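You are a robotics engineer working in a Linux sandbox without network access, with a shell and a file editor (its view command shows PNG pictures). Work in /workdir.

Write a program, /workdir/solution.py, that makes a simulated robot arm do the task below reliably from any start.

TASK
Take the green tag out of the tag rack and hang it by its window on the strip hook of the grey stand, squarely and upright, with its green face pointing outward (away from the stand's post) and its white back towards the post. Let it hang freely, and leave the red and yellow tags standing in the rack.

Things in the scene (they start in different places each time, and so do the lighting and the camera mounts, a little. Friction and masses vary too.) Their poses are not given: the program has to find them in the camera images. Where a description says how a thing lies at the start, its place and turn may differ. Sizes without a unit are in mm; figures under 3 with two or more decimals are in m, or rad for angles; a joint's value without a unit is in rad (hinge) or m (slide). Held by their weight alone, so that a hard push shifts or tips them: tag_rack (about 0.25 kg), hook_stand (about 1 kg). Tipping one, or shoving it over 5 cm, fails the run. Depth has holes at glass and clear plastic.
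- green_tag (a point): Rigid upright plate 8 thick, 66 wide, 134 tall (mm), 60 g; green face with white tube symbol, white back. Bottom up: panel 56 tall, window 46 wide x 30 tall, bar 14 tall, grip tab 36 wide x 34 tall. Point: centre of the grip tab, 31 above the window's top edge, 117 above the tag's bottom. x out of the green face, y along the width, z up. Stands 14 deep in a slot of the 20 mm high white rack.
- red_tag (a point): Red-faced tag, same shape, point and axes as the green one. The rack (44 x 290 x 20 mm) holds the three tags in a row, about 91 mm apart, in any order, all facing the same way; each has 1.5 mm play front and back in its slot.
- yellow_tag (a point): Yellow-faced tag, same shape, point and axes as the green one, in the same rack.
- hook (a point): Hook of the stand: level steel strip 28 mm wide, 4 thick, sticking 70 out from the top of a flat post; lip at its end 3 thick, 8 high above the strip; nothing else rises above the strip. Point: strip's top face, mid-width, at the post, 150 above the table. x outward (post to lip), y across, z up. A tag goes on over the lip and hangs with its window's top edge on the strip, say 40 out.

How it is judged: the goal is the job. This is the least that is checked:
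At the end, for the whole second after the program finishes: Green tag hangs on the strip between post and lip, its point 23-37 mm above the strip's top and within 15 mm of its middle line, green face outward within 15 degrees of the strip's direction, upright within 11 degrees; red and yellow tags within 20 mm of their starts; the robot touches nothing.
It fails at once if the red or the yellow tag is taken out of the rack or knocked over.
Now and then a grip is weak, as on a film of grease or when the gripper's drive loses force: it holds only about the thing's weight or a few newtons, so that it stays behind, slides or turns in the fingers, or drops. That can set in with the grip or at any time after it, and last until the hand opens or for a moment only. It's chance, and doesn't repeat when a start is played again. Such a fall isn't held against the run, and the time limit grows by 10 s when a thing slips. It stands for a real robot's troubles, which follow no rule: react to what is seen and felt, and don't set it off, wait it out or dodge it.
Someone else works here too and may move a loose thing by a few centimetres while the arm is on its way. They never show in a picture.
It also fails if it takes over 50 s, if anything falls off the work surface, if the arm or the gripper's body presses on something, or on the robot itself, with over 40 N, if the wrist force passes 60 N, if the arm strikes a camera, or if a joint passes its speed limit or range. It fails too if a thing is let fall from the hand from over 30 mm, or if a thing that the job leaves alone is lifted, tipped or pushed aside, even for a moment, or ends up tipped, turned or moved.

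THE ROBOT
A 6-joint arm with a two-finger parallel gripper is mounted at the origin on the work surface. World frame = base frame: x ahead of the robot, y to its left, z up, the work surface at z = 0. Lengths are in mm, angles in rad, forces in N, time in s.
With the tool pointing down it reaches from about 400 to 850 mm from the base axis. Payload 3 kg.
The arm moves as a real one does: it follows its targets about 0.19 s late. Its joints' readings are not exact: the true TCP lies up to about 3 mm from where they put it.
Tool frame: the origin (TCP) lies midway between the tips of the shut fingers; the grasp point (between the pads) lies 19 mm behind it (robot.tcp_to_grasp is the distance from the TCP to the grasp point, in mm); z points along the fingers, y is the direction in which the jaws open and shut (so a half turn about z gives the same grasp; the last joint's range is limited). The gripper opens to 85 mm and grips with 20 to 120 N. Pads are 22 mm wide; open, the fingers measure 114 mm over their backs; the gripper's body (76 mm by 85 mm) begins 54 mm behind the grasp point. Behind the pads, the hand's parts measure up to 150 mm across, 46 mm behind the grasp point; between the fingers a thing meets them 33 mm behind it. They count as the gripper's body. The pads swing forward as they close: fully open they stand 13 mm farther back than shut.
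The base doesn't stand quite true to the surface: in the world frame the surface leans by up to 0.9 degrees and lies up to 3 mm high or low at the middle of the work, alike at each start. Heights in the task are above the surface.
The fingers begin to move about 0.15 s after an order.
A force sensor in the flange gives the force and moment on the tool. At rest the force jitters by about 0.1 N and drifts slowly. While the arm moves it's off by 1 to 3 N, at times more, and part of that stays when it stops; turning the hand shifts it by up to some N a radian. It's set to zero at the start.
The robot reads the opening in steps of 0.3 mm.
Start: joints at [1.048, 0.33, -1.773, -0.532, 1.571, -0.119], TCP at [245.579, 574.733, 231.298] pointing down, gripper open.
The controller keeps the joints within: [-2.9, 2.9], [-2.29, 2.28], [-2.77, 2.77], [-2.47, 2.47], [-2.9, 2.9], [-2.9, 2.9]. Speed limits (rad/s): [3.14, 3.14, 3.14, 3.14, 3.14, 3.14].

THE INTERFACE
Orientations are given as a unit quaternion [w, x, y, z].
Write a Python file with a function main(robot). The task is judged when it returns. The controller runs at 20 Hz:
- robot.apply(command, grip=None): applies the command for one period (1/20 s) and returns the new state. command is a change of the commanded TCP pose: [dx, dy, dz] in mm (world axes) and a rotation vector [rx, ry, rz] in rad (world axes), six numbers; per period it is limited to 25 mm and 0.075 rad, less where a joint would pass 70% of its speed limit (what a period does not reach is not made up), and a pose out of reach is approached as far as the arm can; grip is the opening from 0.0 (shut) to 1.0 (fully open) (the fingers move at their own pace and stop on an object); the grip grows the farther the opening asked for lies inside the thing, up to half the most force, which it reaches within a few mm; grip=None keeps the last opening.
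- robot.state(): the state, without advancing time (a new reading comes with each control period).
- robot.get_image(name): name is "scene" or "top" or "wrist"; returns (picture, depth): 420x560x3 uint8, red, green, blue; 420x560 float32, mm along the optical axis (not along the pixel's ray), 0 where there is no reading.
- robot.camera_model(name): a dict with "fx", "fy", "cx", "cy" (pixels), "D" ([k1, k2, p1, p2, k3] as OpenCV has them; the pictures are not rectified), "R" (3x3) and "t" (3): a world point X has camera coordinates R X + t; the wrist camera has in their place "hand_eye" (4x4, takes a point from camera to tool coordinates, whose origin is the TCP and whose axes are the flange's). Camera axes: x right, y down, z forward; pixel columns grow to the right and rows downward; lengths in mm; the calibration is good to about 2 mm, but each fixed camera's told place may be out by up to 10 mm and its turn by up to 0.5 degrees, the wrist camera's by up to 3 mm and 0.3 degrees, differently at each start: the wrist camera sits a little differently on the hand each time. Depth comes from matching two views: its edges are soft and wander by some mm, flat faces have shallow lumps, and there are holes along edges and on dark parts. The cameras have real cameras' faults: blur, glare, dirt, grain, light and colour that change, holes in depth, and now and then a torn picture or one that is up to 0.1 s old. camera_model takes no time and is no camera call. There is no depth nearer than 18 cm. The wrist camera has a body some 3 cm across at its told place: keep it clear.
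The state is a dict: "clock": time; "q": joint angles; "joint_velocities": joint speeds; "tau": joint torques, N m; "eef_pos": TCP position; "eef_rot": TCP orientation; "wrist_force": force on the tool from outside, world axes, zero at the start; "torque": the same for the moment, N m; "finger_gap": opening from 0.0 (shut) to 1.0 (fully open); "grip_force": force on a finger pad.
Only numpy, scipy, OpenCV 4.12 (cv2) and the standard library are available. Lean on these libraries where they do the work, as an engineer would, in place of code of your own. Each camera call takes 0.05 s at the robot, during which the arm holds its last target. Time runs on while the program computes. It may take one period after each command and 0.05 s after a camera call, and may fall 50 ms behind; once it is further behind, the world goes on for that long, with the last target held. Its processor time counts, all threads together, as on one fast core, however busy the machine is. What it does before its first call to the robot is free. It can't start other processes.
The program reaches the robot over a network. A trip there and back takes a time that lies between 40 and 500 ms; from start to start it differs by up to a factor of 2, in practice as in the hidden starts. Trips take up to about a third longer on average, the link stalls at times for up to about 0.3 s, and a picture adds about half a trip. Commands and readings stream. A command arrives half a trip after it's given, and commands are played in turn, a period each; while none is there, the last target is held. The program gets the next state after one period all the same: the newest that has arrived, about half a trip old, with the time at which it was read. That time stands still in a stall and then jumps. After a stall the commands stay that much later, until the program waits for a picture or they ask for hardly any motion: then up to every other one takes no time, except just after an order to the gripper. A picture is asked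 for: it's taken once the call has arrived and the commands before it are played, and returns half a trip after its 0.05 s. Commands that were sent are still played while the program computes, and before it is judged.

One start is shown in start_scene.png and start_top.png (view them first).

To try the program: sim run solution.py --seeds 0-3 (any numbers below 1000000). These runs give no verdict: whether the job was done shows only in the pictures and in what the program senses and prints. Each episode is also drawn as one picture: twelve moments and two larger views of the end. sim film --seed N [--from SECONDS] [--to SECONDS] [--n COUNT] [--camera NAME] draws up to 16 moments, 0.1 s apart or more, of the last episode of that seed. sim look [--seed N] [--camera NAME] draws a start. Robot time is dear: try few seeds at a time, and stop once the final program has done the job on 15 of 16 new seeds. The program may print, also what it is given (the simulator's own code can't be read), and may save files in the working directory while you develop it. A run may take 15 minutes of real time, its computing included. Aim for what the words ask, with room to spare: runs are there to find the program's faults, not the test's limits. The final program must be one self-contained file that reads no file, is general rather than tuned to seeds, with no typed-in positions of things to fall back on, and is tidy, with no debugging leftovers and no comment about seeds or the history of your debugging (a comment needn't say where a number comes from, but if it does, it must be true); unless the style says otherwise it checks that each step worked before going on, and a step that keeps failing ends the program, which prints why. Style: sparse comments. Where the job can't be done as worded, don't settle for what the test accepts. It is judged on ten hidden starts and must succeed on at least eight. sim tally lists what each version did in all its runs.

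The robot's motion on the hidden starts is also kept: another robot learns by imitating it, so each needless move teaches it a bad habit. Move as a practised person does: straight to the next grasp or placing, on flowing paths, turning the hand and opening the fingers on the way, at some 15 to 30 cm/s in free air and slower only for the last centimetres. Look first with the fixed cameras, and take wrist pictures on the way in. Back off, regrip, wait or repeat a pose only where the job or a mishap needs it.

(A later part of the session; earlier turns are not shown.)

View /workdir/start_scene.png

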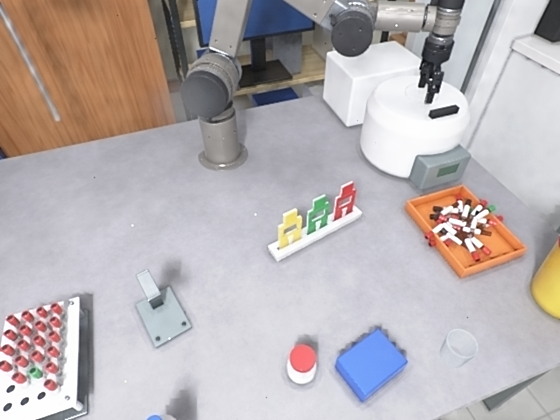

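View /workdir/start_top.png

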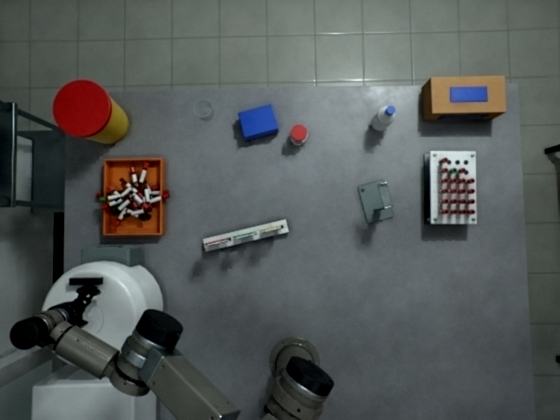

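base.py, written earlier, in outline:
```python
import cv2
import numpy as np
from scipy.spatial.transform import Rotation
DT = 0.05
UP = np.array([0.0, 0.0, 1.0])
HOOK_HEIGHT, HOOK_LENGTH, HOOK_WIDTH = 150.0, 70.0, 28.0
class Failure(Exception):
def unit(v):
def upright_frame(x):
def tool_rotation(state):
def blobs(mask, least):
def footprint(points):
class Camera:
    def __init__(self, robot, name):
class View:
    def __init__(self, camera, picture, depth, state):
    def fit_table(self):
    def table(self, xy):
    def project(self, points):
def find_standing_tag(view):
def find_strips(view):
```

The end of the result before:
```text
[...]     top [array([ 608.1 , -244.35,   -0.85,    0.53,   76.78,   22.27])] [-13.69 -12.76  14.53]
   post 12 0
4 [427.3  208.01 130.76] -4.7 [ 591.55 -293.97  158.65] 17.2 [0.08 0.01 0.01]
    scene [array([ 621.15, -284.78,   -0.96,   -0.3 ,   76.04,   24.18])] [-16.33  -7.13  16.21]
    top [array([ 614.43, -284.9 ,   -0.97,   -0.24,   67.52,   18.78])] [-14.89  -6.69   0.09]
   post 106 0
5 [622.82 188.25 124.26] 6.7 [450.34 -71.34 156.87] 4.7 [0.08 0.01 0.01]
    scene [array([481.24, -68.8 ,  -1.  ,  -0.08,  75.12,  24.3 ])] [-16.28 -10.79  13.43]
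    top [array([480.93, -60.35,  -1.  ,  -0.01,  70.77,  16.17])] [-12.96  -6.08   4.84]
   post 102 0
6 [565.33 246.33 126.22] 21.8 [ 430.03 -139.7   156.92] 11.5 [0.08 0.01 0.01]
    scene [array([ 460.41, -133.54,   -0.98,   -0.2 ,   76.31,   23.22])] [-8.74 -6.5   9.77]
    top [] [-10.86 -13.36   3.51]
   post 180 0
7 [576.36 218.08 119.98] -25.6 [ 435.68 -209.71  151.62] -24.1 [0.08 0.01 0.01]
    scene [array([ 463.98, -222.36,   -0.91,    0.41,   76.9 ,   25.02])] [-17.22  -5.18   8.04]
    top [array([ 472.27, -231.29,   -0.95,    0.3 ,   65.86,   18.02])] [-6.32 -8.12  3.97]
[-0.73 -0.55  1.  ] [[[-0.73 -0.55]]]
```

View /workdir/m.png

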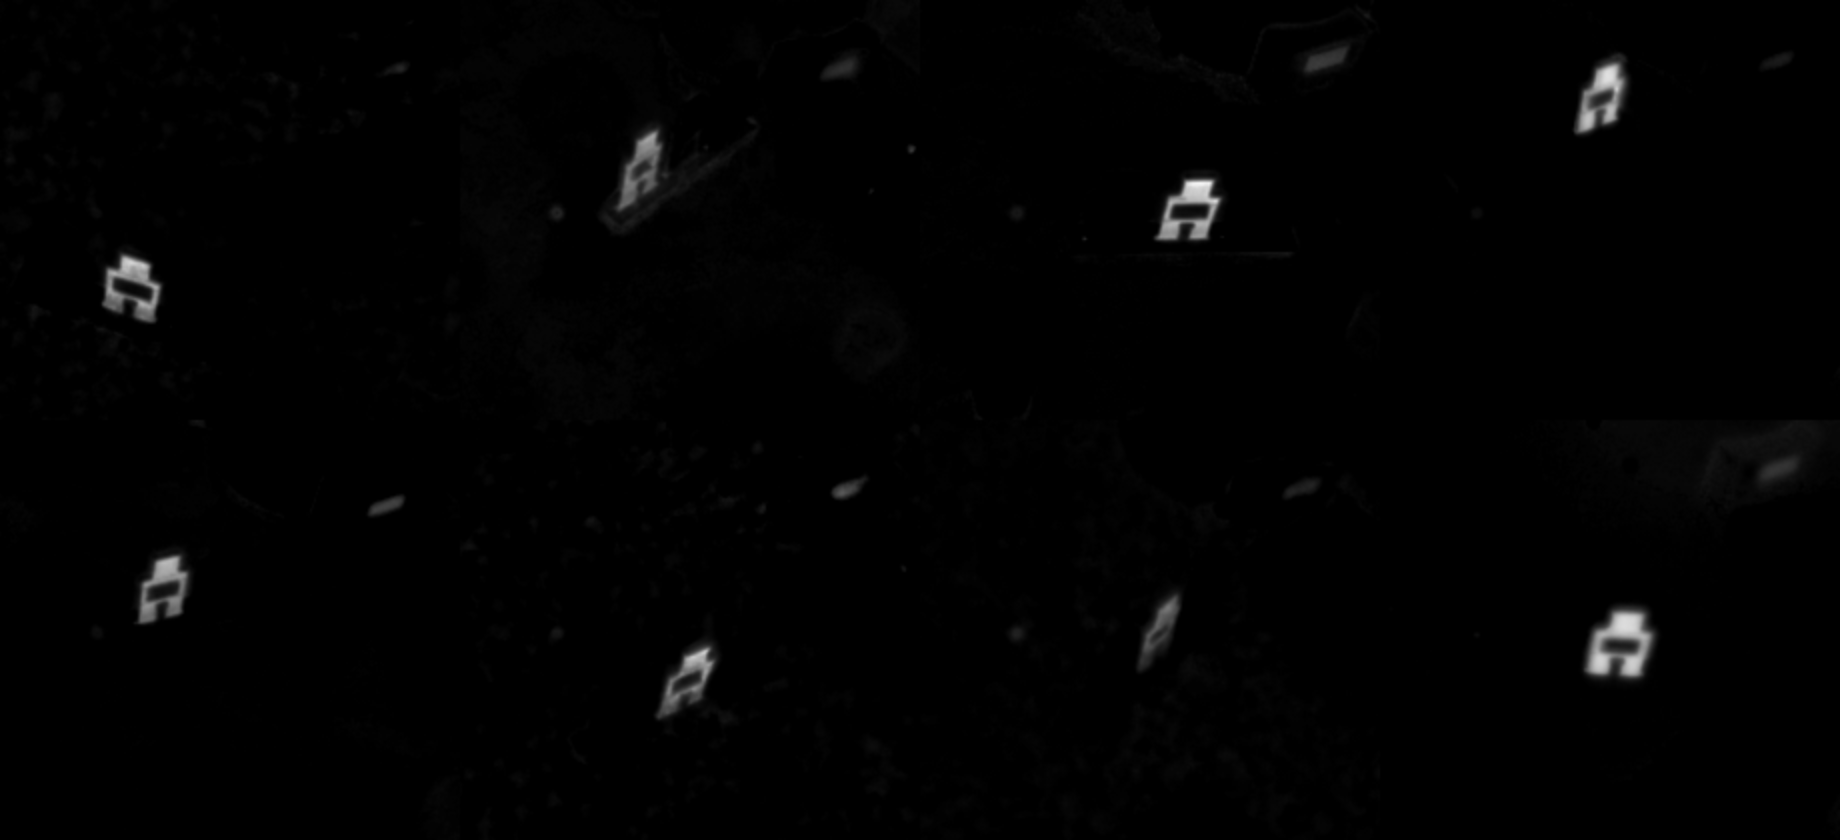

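```bash
cd /workdir; cat > motion.py <<'E'

def rounded_path(points, radius):
    path = [points[0]]
    u = np.linspace(0, 1, 30)[:, None]
    for i in range(1, len(points) - 1):
        a, b, c = points[i - 1:i + 2]
        before = min(radius, np.linalg.norm(a - b) * (1 if i == 1 else 0.5))
        after = min(radius, np.linalg.norm(c - b) * (1 if i == len(points) - 2 else 0.5))
        path.extend(b + (1 - u) ** 2 * before * unit(a - b) + u ** 2 * after * unit(c - b))
    path = np.array(path + [points[-1]])
    along = np.r_[0, np.cumsum(np.linalg.norm(np.diff(path, axis=0), axis=1))]
    s = np.linspace(0, along[-1], 240)
    return np.column_stack([np.interp(s, along, axis) for axis in path.T]), s


class Arm:
    def __init__(self, robot):
        self.robot = robot
        self.state = robot.state()
        self.pos, self.rot = np.array(self.state["eef_pos"]), tool_rotation(self.state)

    def step(self, pos, rot, opening=None):
        turn = Rotation.from_matrix(rot @ self.rot.T).as_rotvec()
        self.state = self.robot.apply(np.r_[pos - self.pos, turn], None if opening is None else opening / 85)
        self.pos, self.rot = pos, rot

    def hold(self, n, opening=None):
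        for _ in range(n):
            self.step(self.pos, self.rot, opening)

    def move(self, points, rot=None, speed=280, radius=80, opening=None):
        rot = self.rot if rot is None else rot
        path, s = rounded_path([self.pos] + list(points), radius)
        start = self.rot
        turn = Rotation.from_matrix(rot @ start.T).as_rotvec()
        v = np.minimum(speed, np.sqrt(2 * 600 * np.minimum(s, s[-1] - s)))
        v = np.minimum(v, 1.2*s[-1]/(np.linalg.norm(turn)+1e-6))
        t = np.r_[0, np.cumsum(2 * np.diff(s) / (v[1:] + v[:-1]))]
        for now in np.linspace(0, t[-1], int(t[-1] / DT) + 2)[1:]:
            share = np.interp(now, t, s) / s[-1]
            self.step(np.array([np.interp(now, t, axis) for axis in path.T]), Rotation.from_rotvec(turn * share).as_matrix() @ start, opening)
E
cat > rec.py <<'E'

import pickle
class Rec:
    def __init__(s, r): s.r=r; s.log=[]; s.ims=[]; s.tcp_to_grasp=r.tcp_to_grasp
    def state(s): return s.r.state()
    def camera_model(s,n): return s.r.camera_model(n)
    def apply(s,c,grip=None):
        st=s.r.apply(c,grip); s.log.append((np.array(c),grip,st)); return st
    def get_image(s,n):
        im=s.r.get_image(n); s.ims.append((n,im[0],im[1],s.r.state(),len(s.log))); return im
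    def save(s):
        M={n:s.r.camera_model(n) for n in ('scene','top','wrist')}
        k=int(abs(M['top']['t'][0])*1000)
        pickle.dump(dict(M=M,log=s.log,ims=s.ims),open(f'/workdir/data/r{k}.pkl','wb')); print('saved',k)
_main=main
def main(robot):
    r=Rec(robot)
    try: _main(r)
    finally: r.save()
E
cat > ex.py <<'E'

def main(robot):
    C={n:Camera(robot,n) for n in ('scene','top','wrist')}
    arm=Arm(robot)
    V={n:View(C[n],*robot.get_image(n),robot.state()) for n in ('scene','top')}
    p,R=find_standing_tag(V['scene']);h,H=find_hook(V['scene'],V['top'])
    G=np.array([[0,1,0],[1,0,0],[0,0,-1.]])
    a=p+R@[25,0,95]
    arm.move([arm.pos+[0,0,45],np.r_[a[:2],275],a],R@G,opening=45)
    arm.hold(7);robot.get_image('wrist')
    arm.move([p+[0,0,65]]);arm.hold(7);robot.get_image('wrist')
    a=h+H@[100,0,90]
    arm.move([arm.pos+[0,0,70],a],H@G,opening=8);arm.hold(7);robot.get_image('wrist');robot.get_image('scene')
E
cat base.py motion.py ex.py rec.py > run.py; sim run run.py --seeds 3-5
```

```text
seed 3: ran (8.57 s, 0.1 s of it while the program computed)
  peaks (forces smoothed over 0.04 s; joint_speed as a share of its limit): {'wrist_N': 1.49, 'joint_speed': 0.29}; upsets: ['hook_stand was moved 25 mm at 5.8 s']
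  printed:
       post 184 0
    saved 21402
seed 4: ran (8.93 s, 0.12 s of it while the program computed)
  peaks (forces smoothed over 0.04 s; joint_speed as a share of its limit): {'wrist_N': 1.42, 'joint_speed': 0.24}
  printed:
       post 20 0
    saved 27424
seed 5: ran (8.2 s, 0.07 s of it while the program computed)
  peaks (forces smoothed over 0.04 s; joint_speed as a share of its limit): {'wrist_N': 1.58, 'joint_speed': 0.23}
  printed:
       post 99 0
    saved 19032
seed 3 drawn, picture: /workdir/pics/film_11_3.png
seed 4 drawn, picture: /workdir/pics/film_11_4.png
seed 5 drawn, picture: /workdir/pics/film_11_5.png
3 run
```

```bash
cd /workdir; cat > ld.py <<'E'
import pickle,time,numpy as np,cv2
np.set_printoptions(precision=2,suppress=True,linewidth=170)
class Rb:
    def __init__(s,d): s.d=d
    def camera_model(s,n): return s.d['M'][n]
def load(k,mod):
    d=pickle.load(open(f'/workdir/data/r{k}.pkl','rb'))
    C={n:mod.Camera(Rb(d),n) for n in d['M']}
    V=[]
    for n,p,z,st,i in d['ims']:
        v=mod.View(C[n],p,z,st);v.name=n;v.state=st;V.append(v)
    return d,V
def hmap(v,lo=-10,hi=180):
    h=cv2.applyColorMap(np.clip((v.height-lo)/(hi-lo)*255,0,255).astype('u1'),cv2.COLORMAP_TURBO);h[~v.valid]=0;return h
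E
python3 -c "
from ld import *;import base
rows=[]
for k in (21402,27424,19032):
    d,V=load(k,base);W=[v for v in V if v.name=='wrist']
    rows.append(np.vstack([np.hstack([v.picture[...,::-1] for v in W]),np.hstack([hmap(v) for v in W])]))
    for v in W: print(v.plane*[1e3,1e3,1],v.table([500,0]),base.find_strips(v))
cv2.imwrite('m.png',np.vstack(rows[:2]));cv2.imwrite('m2.png',rows[2])
c=np.cumsum([l[0][:3] for l in d['log']],0)+d['ims'][0][3]['eef_pos']
for i in range(30,80): s=d['log'][i][2];print(i,s['clock'],c[i],s['eef_pos']-c[i],s['wrist_force'],s['finger_gap']*85)
"
```

View /workdir/m.png

View /workdir/m2.png

```text
[-14.48  -6.82   8.12] 0.8833547072044485 []
[-13.9   -6.19   8.37] 1.4189970913795644 []
[-12.37  -6.6    9.26] 3.070471434109579 [(array([ 592.45, -219.56]), array([-0.87,  0.49]), np.float64(76.85932766932103), np.float64(26.625303806465737))]
[-13.3   -6.72   3.61] -3.0439549619975197 []
[-12.22  -6.38   4.23] -1.8782943693599483 []
[-10.82  -7.52   4.25] -1.1569076418704265 [(array([ 624.16, -285.13]), array([-0.98, -0.19]), np.float64(75.83502857971723), np.float64(26.992067700699295))]
[-11.4   -4.54   4.33] -1.3710733452903474 []
[-9.76 -4.74  4.97] 0.09645971686402621 []
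[-9.79 -5.04  5.16] 0.26861285347581987 [(array([481.31, -63.79]), array([-1.  , -0.04]), np.float64(75.95951222907422), np.float64(26.532676832877897))]
30 2.0583 [494.28 337.86 275.28] [-49.16  47.08   4.41] [ 0.36 -0.38  1.1 ] 45.079859484777515
31 2.1083 [504.38 328.26 275.26] [-49.54  47.28   4.83] [ 0.29 -0.29 -0.09] 45.079859484777515
32 2.15 [514.47 318.67 275.24] [-51.42  49.26   5.22] [-0.96  0.41  1.42] 45.079859484777515
33 2.2 [524.56 309.07 275.22] [-51.73  49.91   5.63] [-1.33  0.4  -0.24] 45.079859484777515
34 2.25 [534.66 299.47 275.2 ] [-51.88  50.52   6.04] [-2.18 -0.7   0.41] 45.079859484777515
35 2.2667 [544.75 289.87 275.18] [-58.62  57.1    6.2 ] [-1.44 -0.73  0.18] 45.079859484777515
36 2.2667 [554.85 280.27 275.17] [-68.71  66.69   6.21] [-1.44 -0.73  0.18] 45.079859484777515
37 2.4083 [564.94 270.67 275.15] [-51.02  49.84   6.27] [-1.47 -2.8  -0.35] 45.079859484777515
38 2.4583 [575.03 261.07 275.13] [-53.67  52.1    6.24] [-0.91 -2.31  0.82] 45.079859484777515
39 2.5083 [585.13 251.48 275.11] [-58.12  56.13   6.24] [-0.98 -0.67  0.09] 45.079859484777515
40 2.55 [595.22 241.88 274.89] [-63.22  61.03   6.52] [-1.13 -0.62 -0.08] 45.079859484777515
41 2.6 [605.27 232.32 273.71] [-66.19  64.03   7.79] [-0.45 -0.1   0.8 ] 45.079859484777515
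42 2.65 [615.19 222.89 271.16] [-67.92  65.83  10.41] [-1.42 -0.26  1.34] 45.079859484777515
43 2.7083 [624.67 213.88 266.77] [-66.92  65.05  14.86] [-0.64  0.21  0.38] 45.079859484777515
44 2.7583 [632.61 206.32 260.58] [-65.39  63.72  21.1 ] [-0.63 -0.84 -0.44] 45.079859484777515
45 2.8 [638.54 200.69 253.07] [-63.21  61.75  28.57] [-0.35 -0.36  0.09] 45.079859484777515
46 2.85 [642.45 196.97 245.11] [-57.23  56.17  36.24] [-1.01 -0.47  0.06] 45.079859484777515
47 2.9083 [644.72 194.81 237.59] [-47.91  47.43  42.63] [-0.65 -1.29  0.31] 45.079859484777515
48 2.9583 [645.86 193.72 231.11] [-39.47  39.27  46.85] [ 0.65 -1.43  1.33] 45.079859484777515
49 3.0083 [646.38 193.23 226.  ] [-31.77  30.78  47.54] [ 0.06 -2.12  1.1 ] 45.079859484777515
50 3.0583 [646.56 193.06 222.3 ] [-24.82  22.72  45.19] [-0.4  -1.96  0.03] 45.079859484777515
51 3.1083 [646.6  193.02 220.64] [-18.16  16.27  40.83] [-0.6  -1.87  0.98] 45.079859484777515
52 3.15 [646.63 193.   219.27] [-13.65  11.97  36.82] [-0.93 -2.66  0.5 ] 45.079859484777515
53 3.2083 [646.63 193.   219.27] [-8.39  7.62 29.99] [-0.15 -1.97  0.99] 45.079859484777515
54 3.2583 [646.63 193.   219.27] [-4.36  5.29 25.74] [-2.06 -1.05  1.12] 45.079859484777515
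55 3.3 [646.63 193.   219.27] [-1.67  4.01 22.49] [-0.72 -1.07  2.83] 45.079859484777515
56 3.35 [646.63 193.   219.27] [-0.22  2.8  17.38] [-0.37 -0.78  0.73] 45.079859484777515
57 3.4 [646.63 193.   219.27] [ 0.21  1.92 12.46] [-1.25 -1.34 -0.59] 45.079859484777515
58 3.4417 [646.63 193.   219.27] [0.35 1.4  9.28] [-1.66 -1.32 -0.22] 45.079859484777515
59 3.5083 [646.63 193.   219.27] [0.46 0.87 5.91] [-1.17 -0.73 -0.37] 45.079859484777515
60 3.6833 [646.22 192.95 218.77] [0.86 0.3  2.75] [-0.94 -0.83  0.17] 45.079859484777515
61 3.6833 [644.98 192.8  217.28] [2.09 0.45 4.24] [-0.94 -0.83  0.17] 45.079859484777515
62 3.7833 [642.93 192.55 214.8 ] [4.06 0.54 5.92] [-1.11 -1.31 -0.05] 45.079859484777515
63 3.8333 [640.06 192.21 211.33] [6.81 0.82 9.04] [-0.99 -1.34 -0.11] 45.079859484777515
64 3.8833 [636.37 191.77 206.87] [10.33  1.21 13.15] [-0.99 -1.14  0.43] 45.079859484777515
65 3.9417 [632.06 191.25 201.66] [14.11  1.62 17.42] [-1.03 -1.02  0.82] 45.079859484777515
66 3.9917 [628.37 190.8  197.2 ] [16.77  1.88 20.13] [-0.62 -0.69  0.99] 45.079859484777515
67 4.0417 [625.5  190.46 193.73] [17.91  2.06 20.76] [ 0.43 -1.72  1.87] 45.079859484777515
68 4.0917 [623.45 190.21 191.25] [17.52  2.01 19.29] [-0.51 -1.    0.69] 45.079859484777515
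69 4.1417 [622.22 190.07 189.76] [15.69  1.6  15.92] [-1.51 -1.01 -0.33] 45.079859484777515
70 4.1917 [621.8  190.02 189.27] [12.74  1.04 11.23] [-0.99 -0.89  0.64] 45.079859484777515
71 4.2333 [621.8  190.02 189.27] [9.95 0.53 7.19] [-0.69 -1.06  0.13] 45.079859484777515
72 4.2917 [621.8  190.02 189.27] [ 6.58 -0.08  2.99] [-1.17 -1.07  0.03] 45.079859484777515
73 4.3333 [621.8  190.02 189.27] [ 4.68 -0.43  1.05] [-0.82 -0.61  0.39] 45.079859484777515
74 4.3833 [621.8  190.02 189.27] [ 3.06 -0.72 -0.2 ] [-0.67 -1.21  0.46] 45.079859484777515
75 4.4417 [621.8  190.02 189.27] [ 1.9  -0.93 -0.7 ] [-0.58 -0.63  0.29] 45.079859484777515
76 4.4917 [621.8  190.02 189.27] [ 1.34 -1.03 -0.7 ] [-1.16 -0.42  0.53] 45.079859484777515
77 4.5333 [621.8  190.02 189.27] [ 1.06 -1.08 -0.58] [-1.16 -0.92  0.3 ] 45.079859484777515
78 4.725 [621.8  190.   190.22] [ 0.66 -1.14 -0.84] [-0.57 -1.17  0.09] 45.079859484777515
79 4.775 [621.79 189.96 192.12] [ 0.65 -1.11 -2.63] [-0.92 -1.04  0.2 ] 45.079859484777515
```

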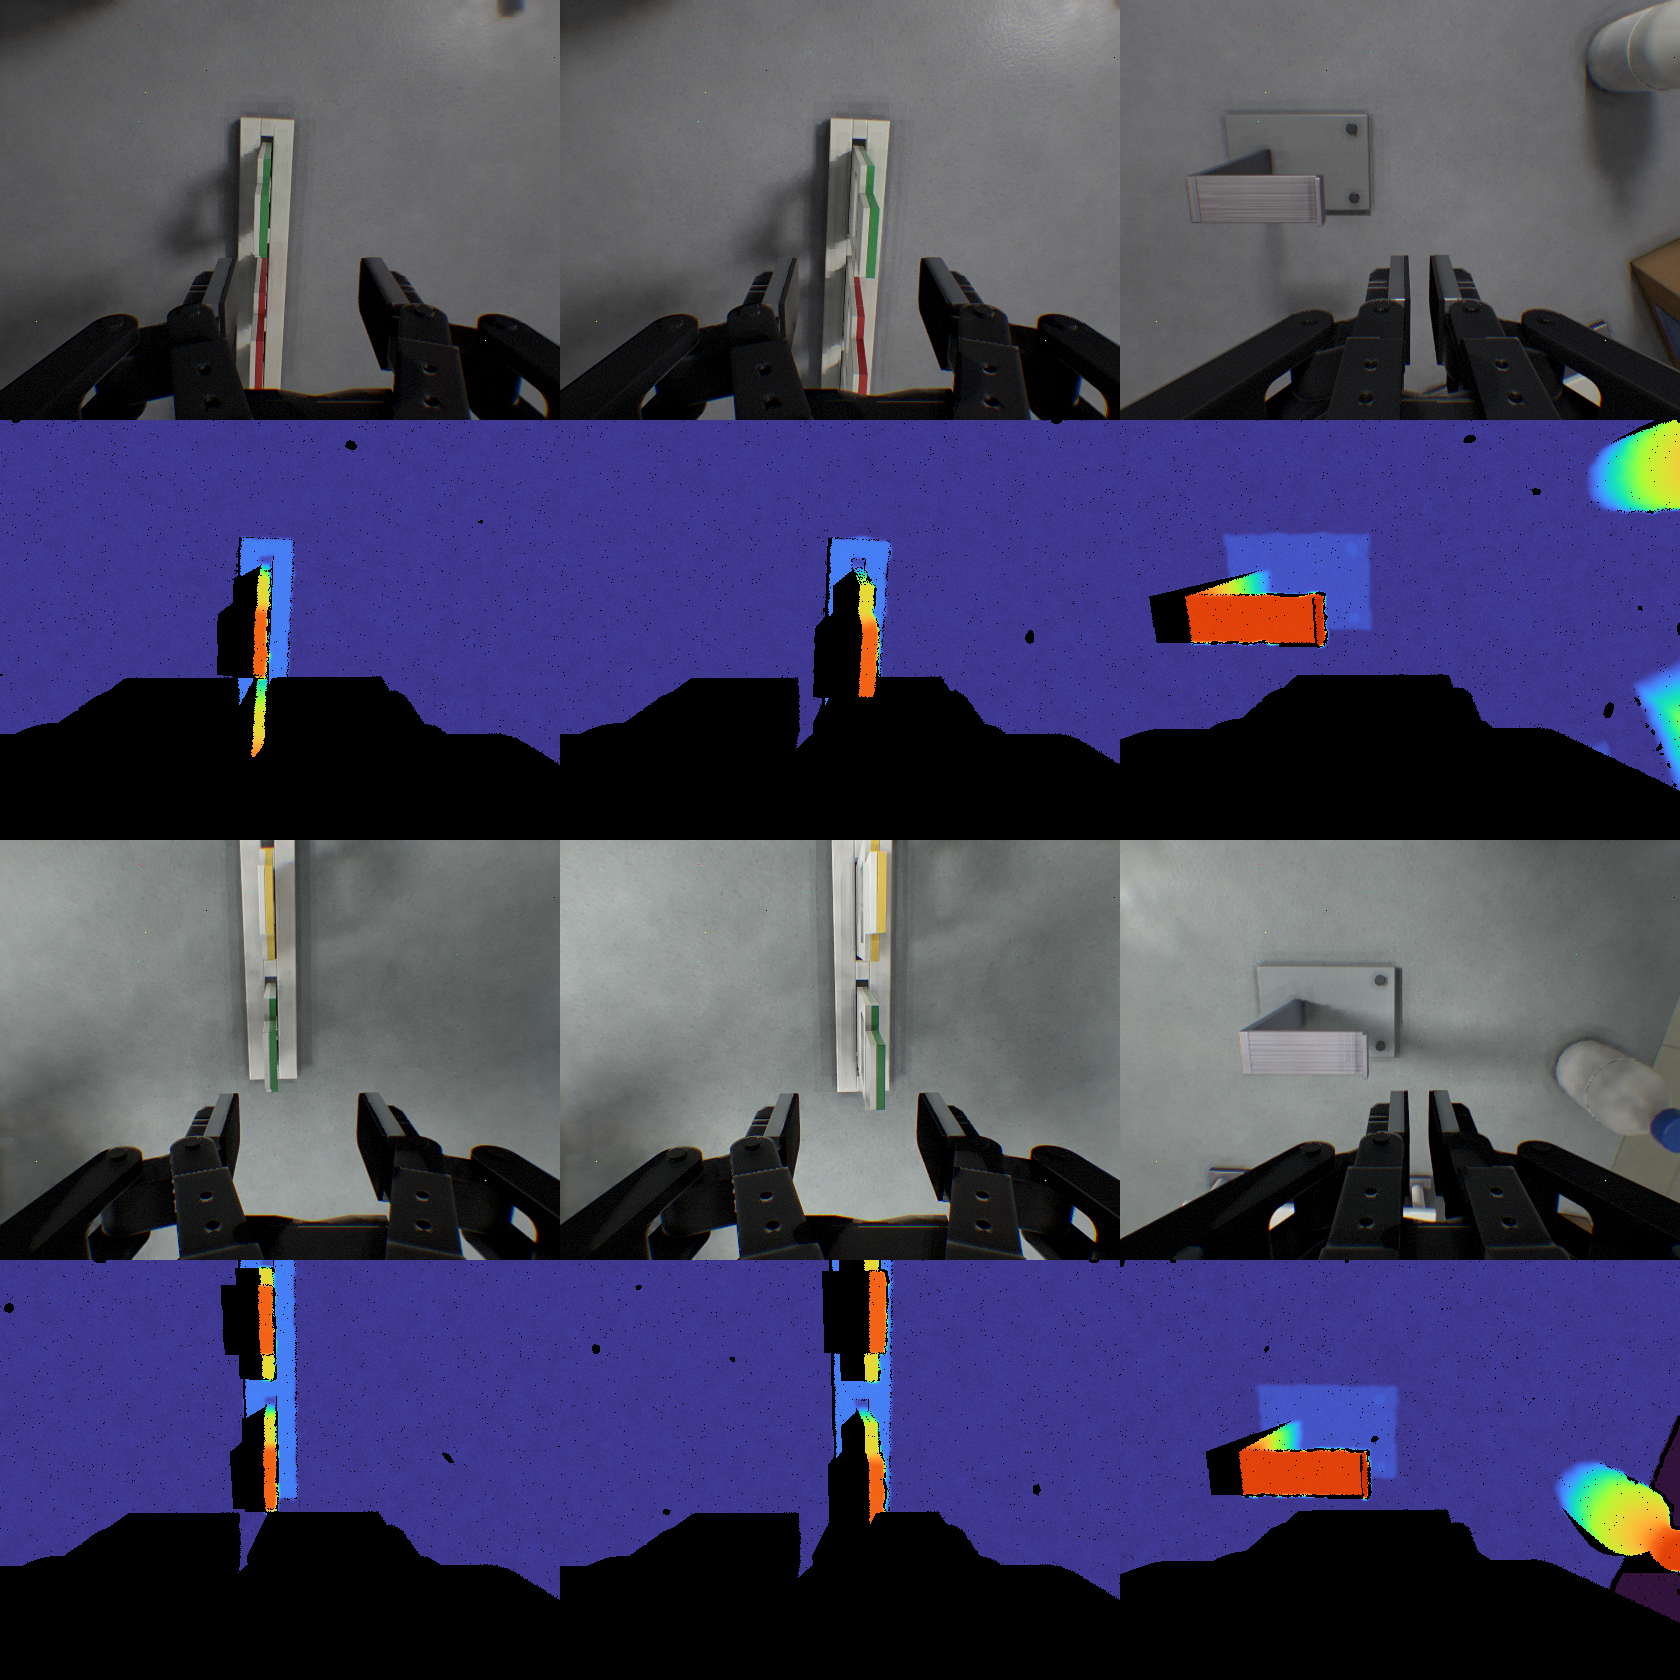

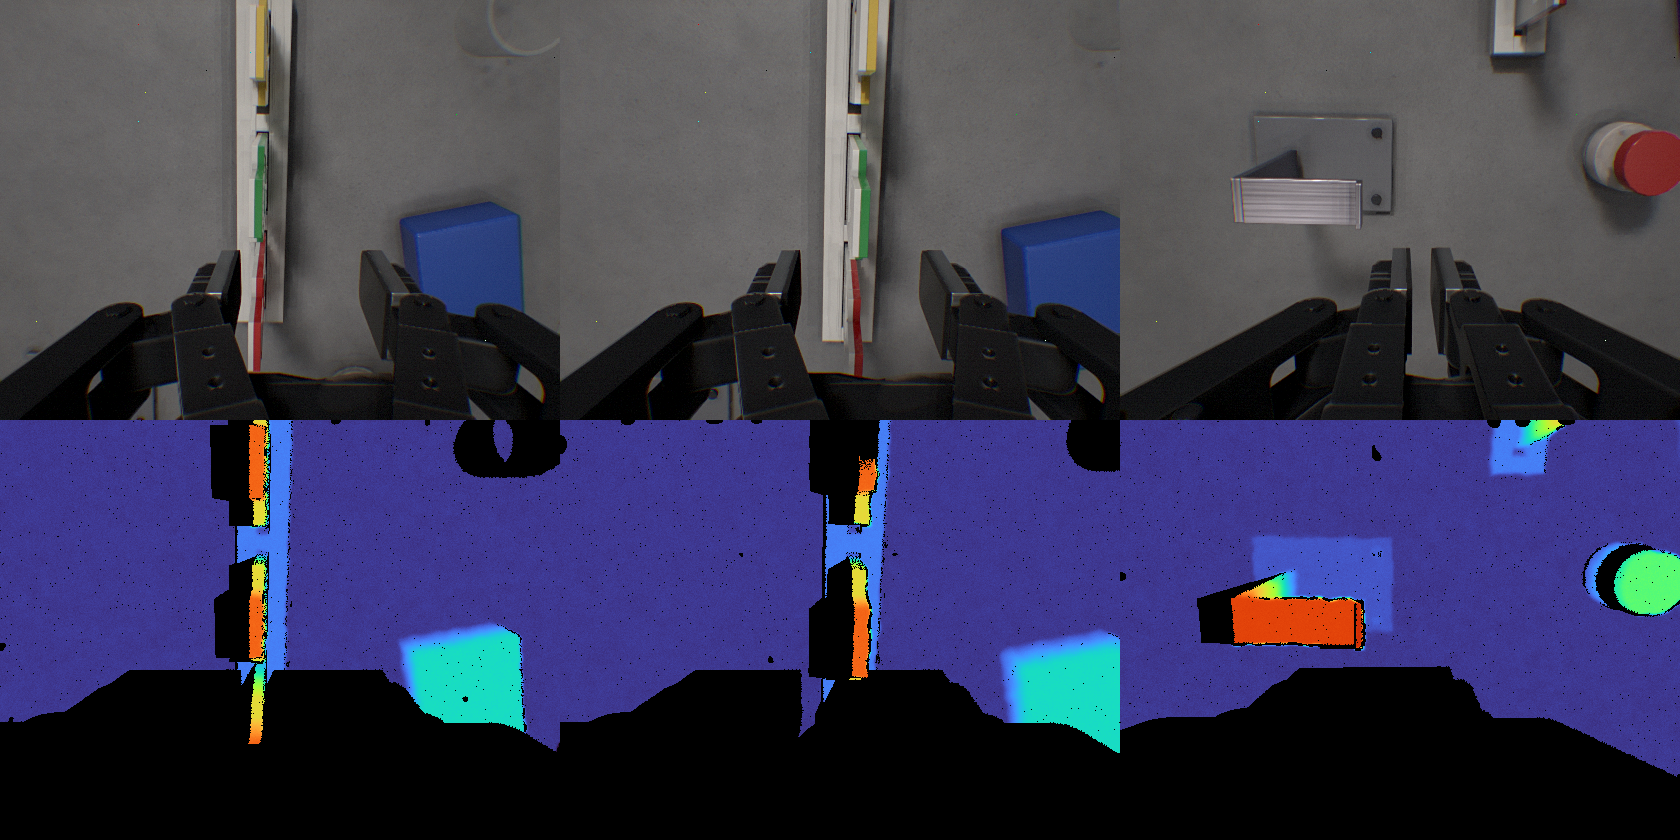

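```bash
cd /workdir; cat > ex.py <<'E'

def main(robot):
    arm=Arm(robot);R0=arm.rot
    E=lambda *v: Rotation.from_rotvec(v).as_matrix()
    arm.move([arm.pos+[0,0,80],np.array([480,250,380.])],E(.6,0,0)@R0,opening=45)
    arm.move([np.array([600,50,330.])],E(0,.7,0)@R0)
    arm.move([np.array([450,-50,300.])],E(-.5,-.4,0)@R0);arm.hold(10)
E
cat base.py motion.py ex.py rec.py > run.py; sim run run.py --seeds 0
cat > kin.py <<'E'
from ld import *
from scipy.spatial.transform import Rotation as Ro
import glob,itertools
S=[l[2] for f in glob.glob('data/r*.pkl') for l in pickle.load(open(f,'rb'))['log']]
q=np.array([s['q'] for s in S]);P=np.array([s['eef_pos'] for s in S]);R=Ro.from_quat([np.roll(s['eef_rot'],-1) for s in S])
print(q.min(0),q.max(0))
best=[]
for a,b,c in itertools.product((1,-1),repeat=3):
    M=Ro.from_euler('ZYX',np.c_[q[:,0],a*(q[:,1]-q[:,2]+q[:,3]-np.pi/2),np.pi+b*(q[:,4]-np.pi/2)])*Ro.from_euler('Z',c*q[:,5:6])
    best.append(((M.inv()*R).magnitude().max(),a,b,c))
print(sorted(best)[:2]);_,a,b,c=min(best)
Z=Ro.from_euler('Z',q[:,:1]);cols=[]
for s in (1,-1):
  cols=[]
  for ang,ax in ((0*q[:,0],(0,1,2)),(s*q[:,1],(0,2)),(s*(q[:,1]-q[:,2]),(0,2)),(s*(q[:,1]-q[:,2]+q[:,3]),(0,2))):
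    M=(Z*Ro.from_euler('Y',ang[:,None])).as_matrix();cols+=[M[:,:,i].ravel() for i in ax]
  cols.append(R.as_matrix()[:,:,2].ravel());A=np.array(cols).T
  x=np.linalg.lstsq(A,P.ravel(),rcond=None)[0];print(s,x,np.abs(A@x-P.ravel()).max())
E
python3 kin.py
```

```text
seed 0: ran (6.72 s)
  peaks (forces smoothed over 0.04 s; joint_speed as a share of its limit): {'wrist_N': 1.94, 'joint_speed': 0.7}
  printed:
    saved 13865
seed 0 drawn, picture: /workdir/pics/film_12_0.png
1 run
[-0.49 -0.15 -2.4  -0.98  1.16 -2.25] [ 1.05  0.92 -0.12  1.21  2.16 -0.12]
[(np.float64(2.9799053597683746e-13), 1, 1, 1), (np.float64(1.1808240202771314), 1, -1, 1)]
1 [ -0.    74.19 275.52   0.   361.9   -0.   314.84  -0.   232.02 226.9 ] 3.979039320256561e-13
-1 [ 895.19   74.04  514.93 -145.84 -334.82  172.5   132.69  231.05   51.23  233.09] 117.38074963735824
```

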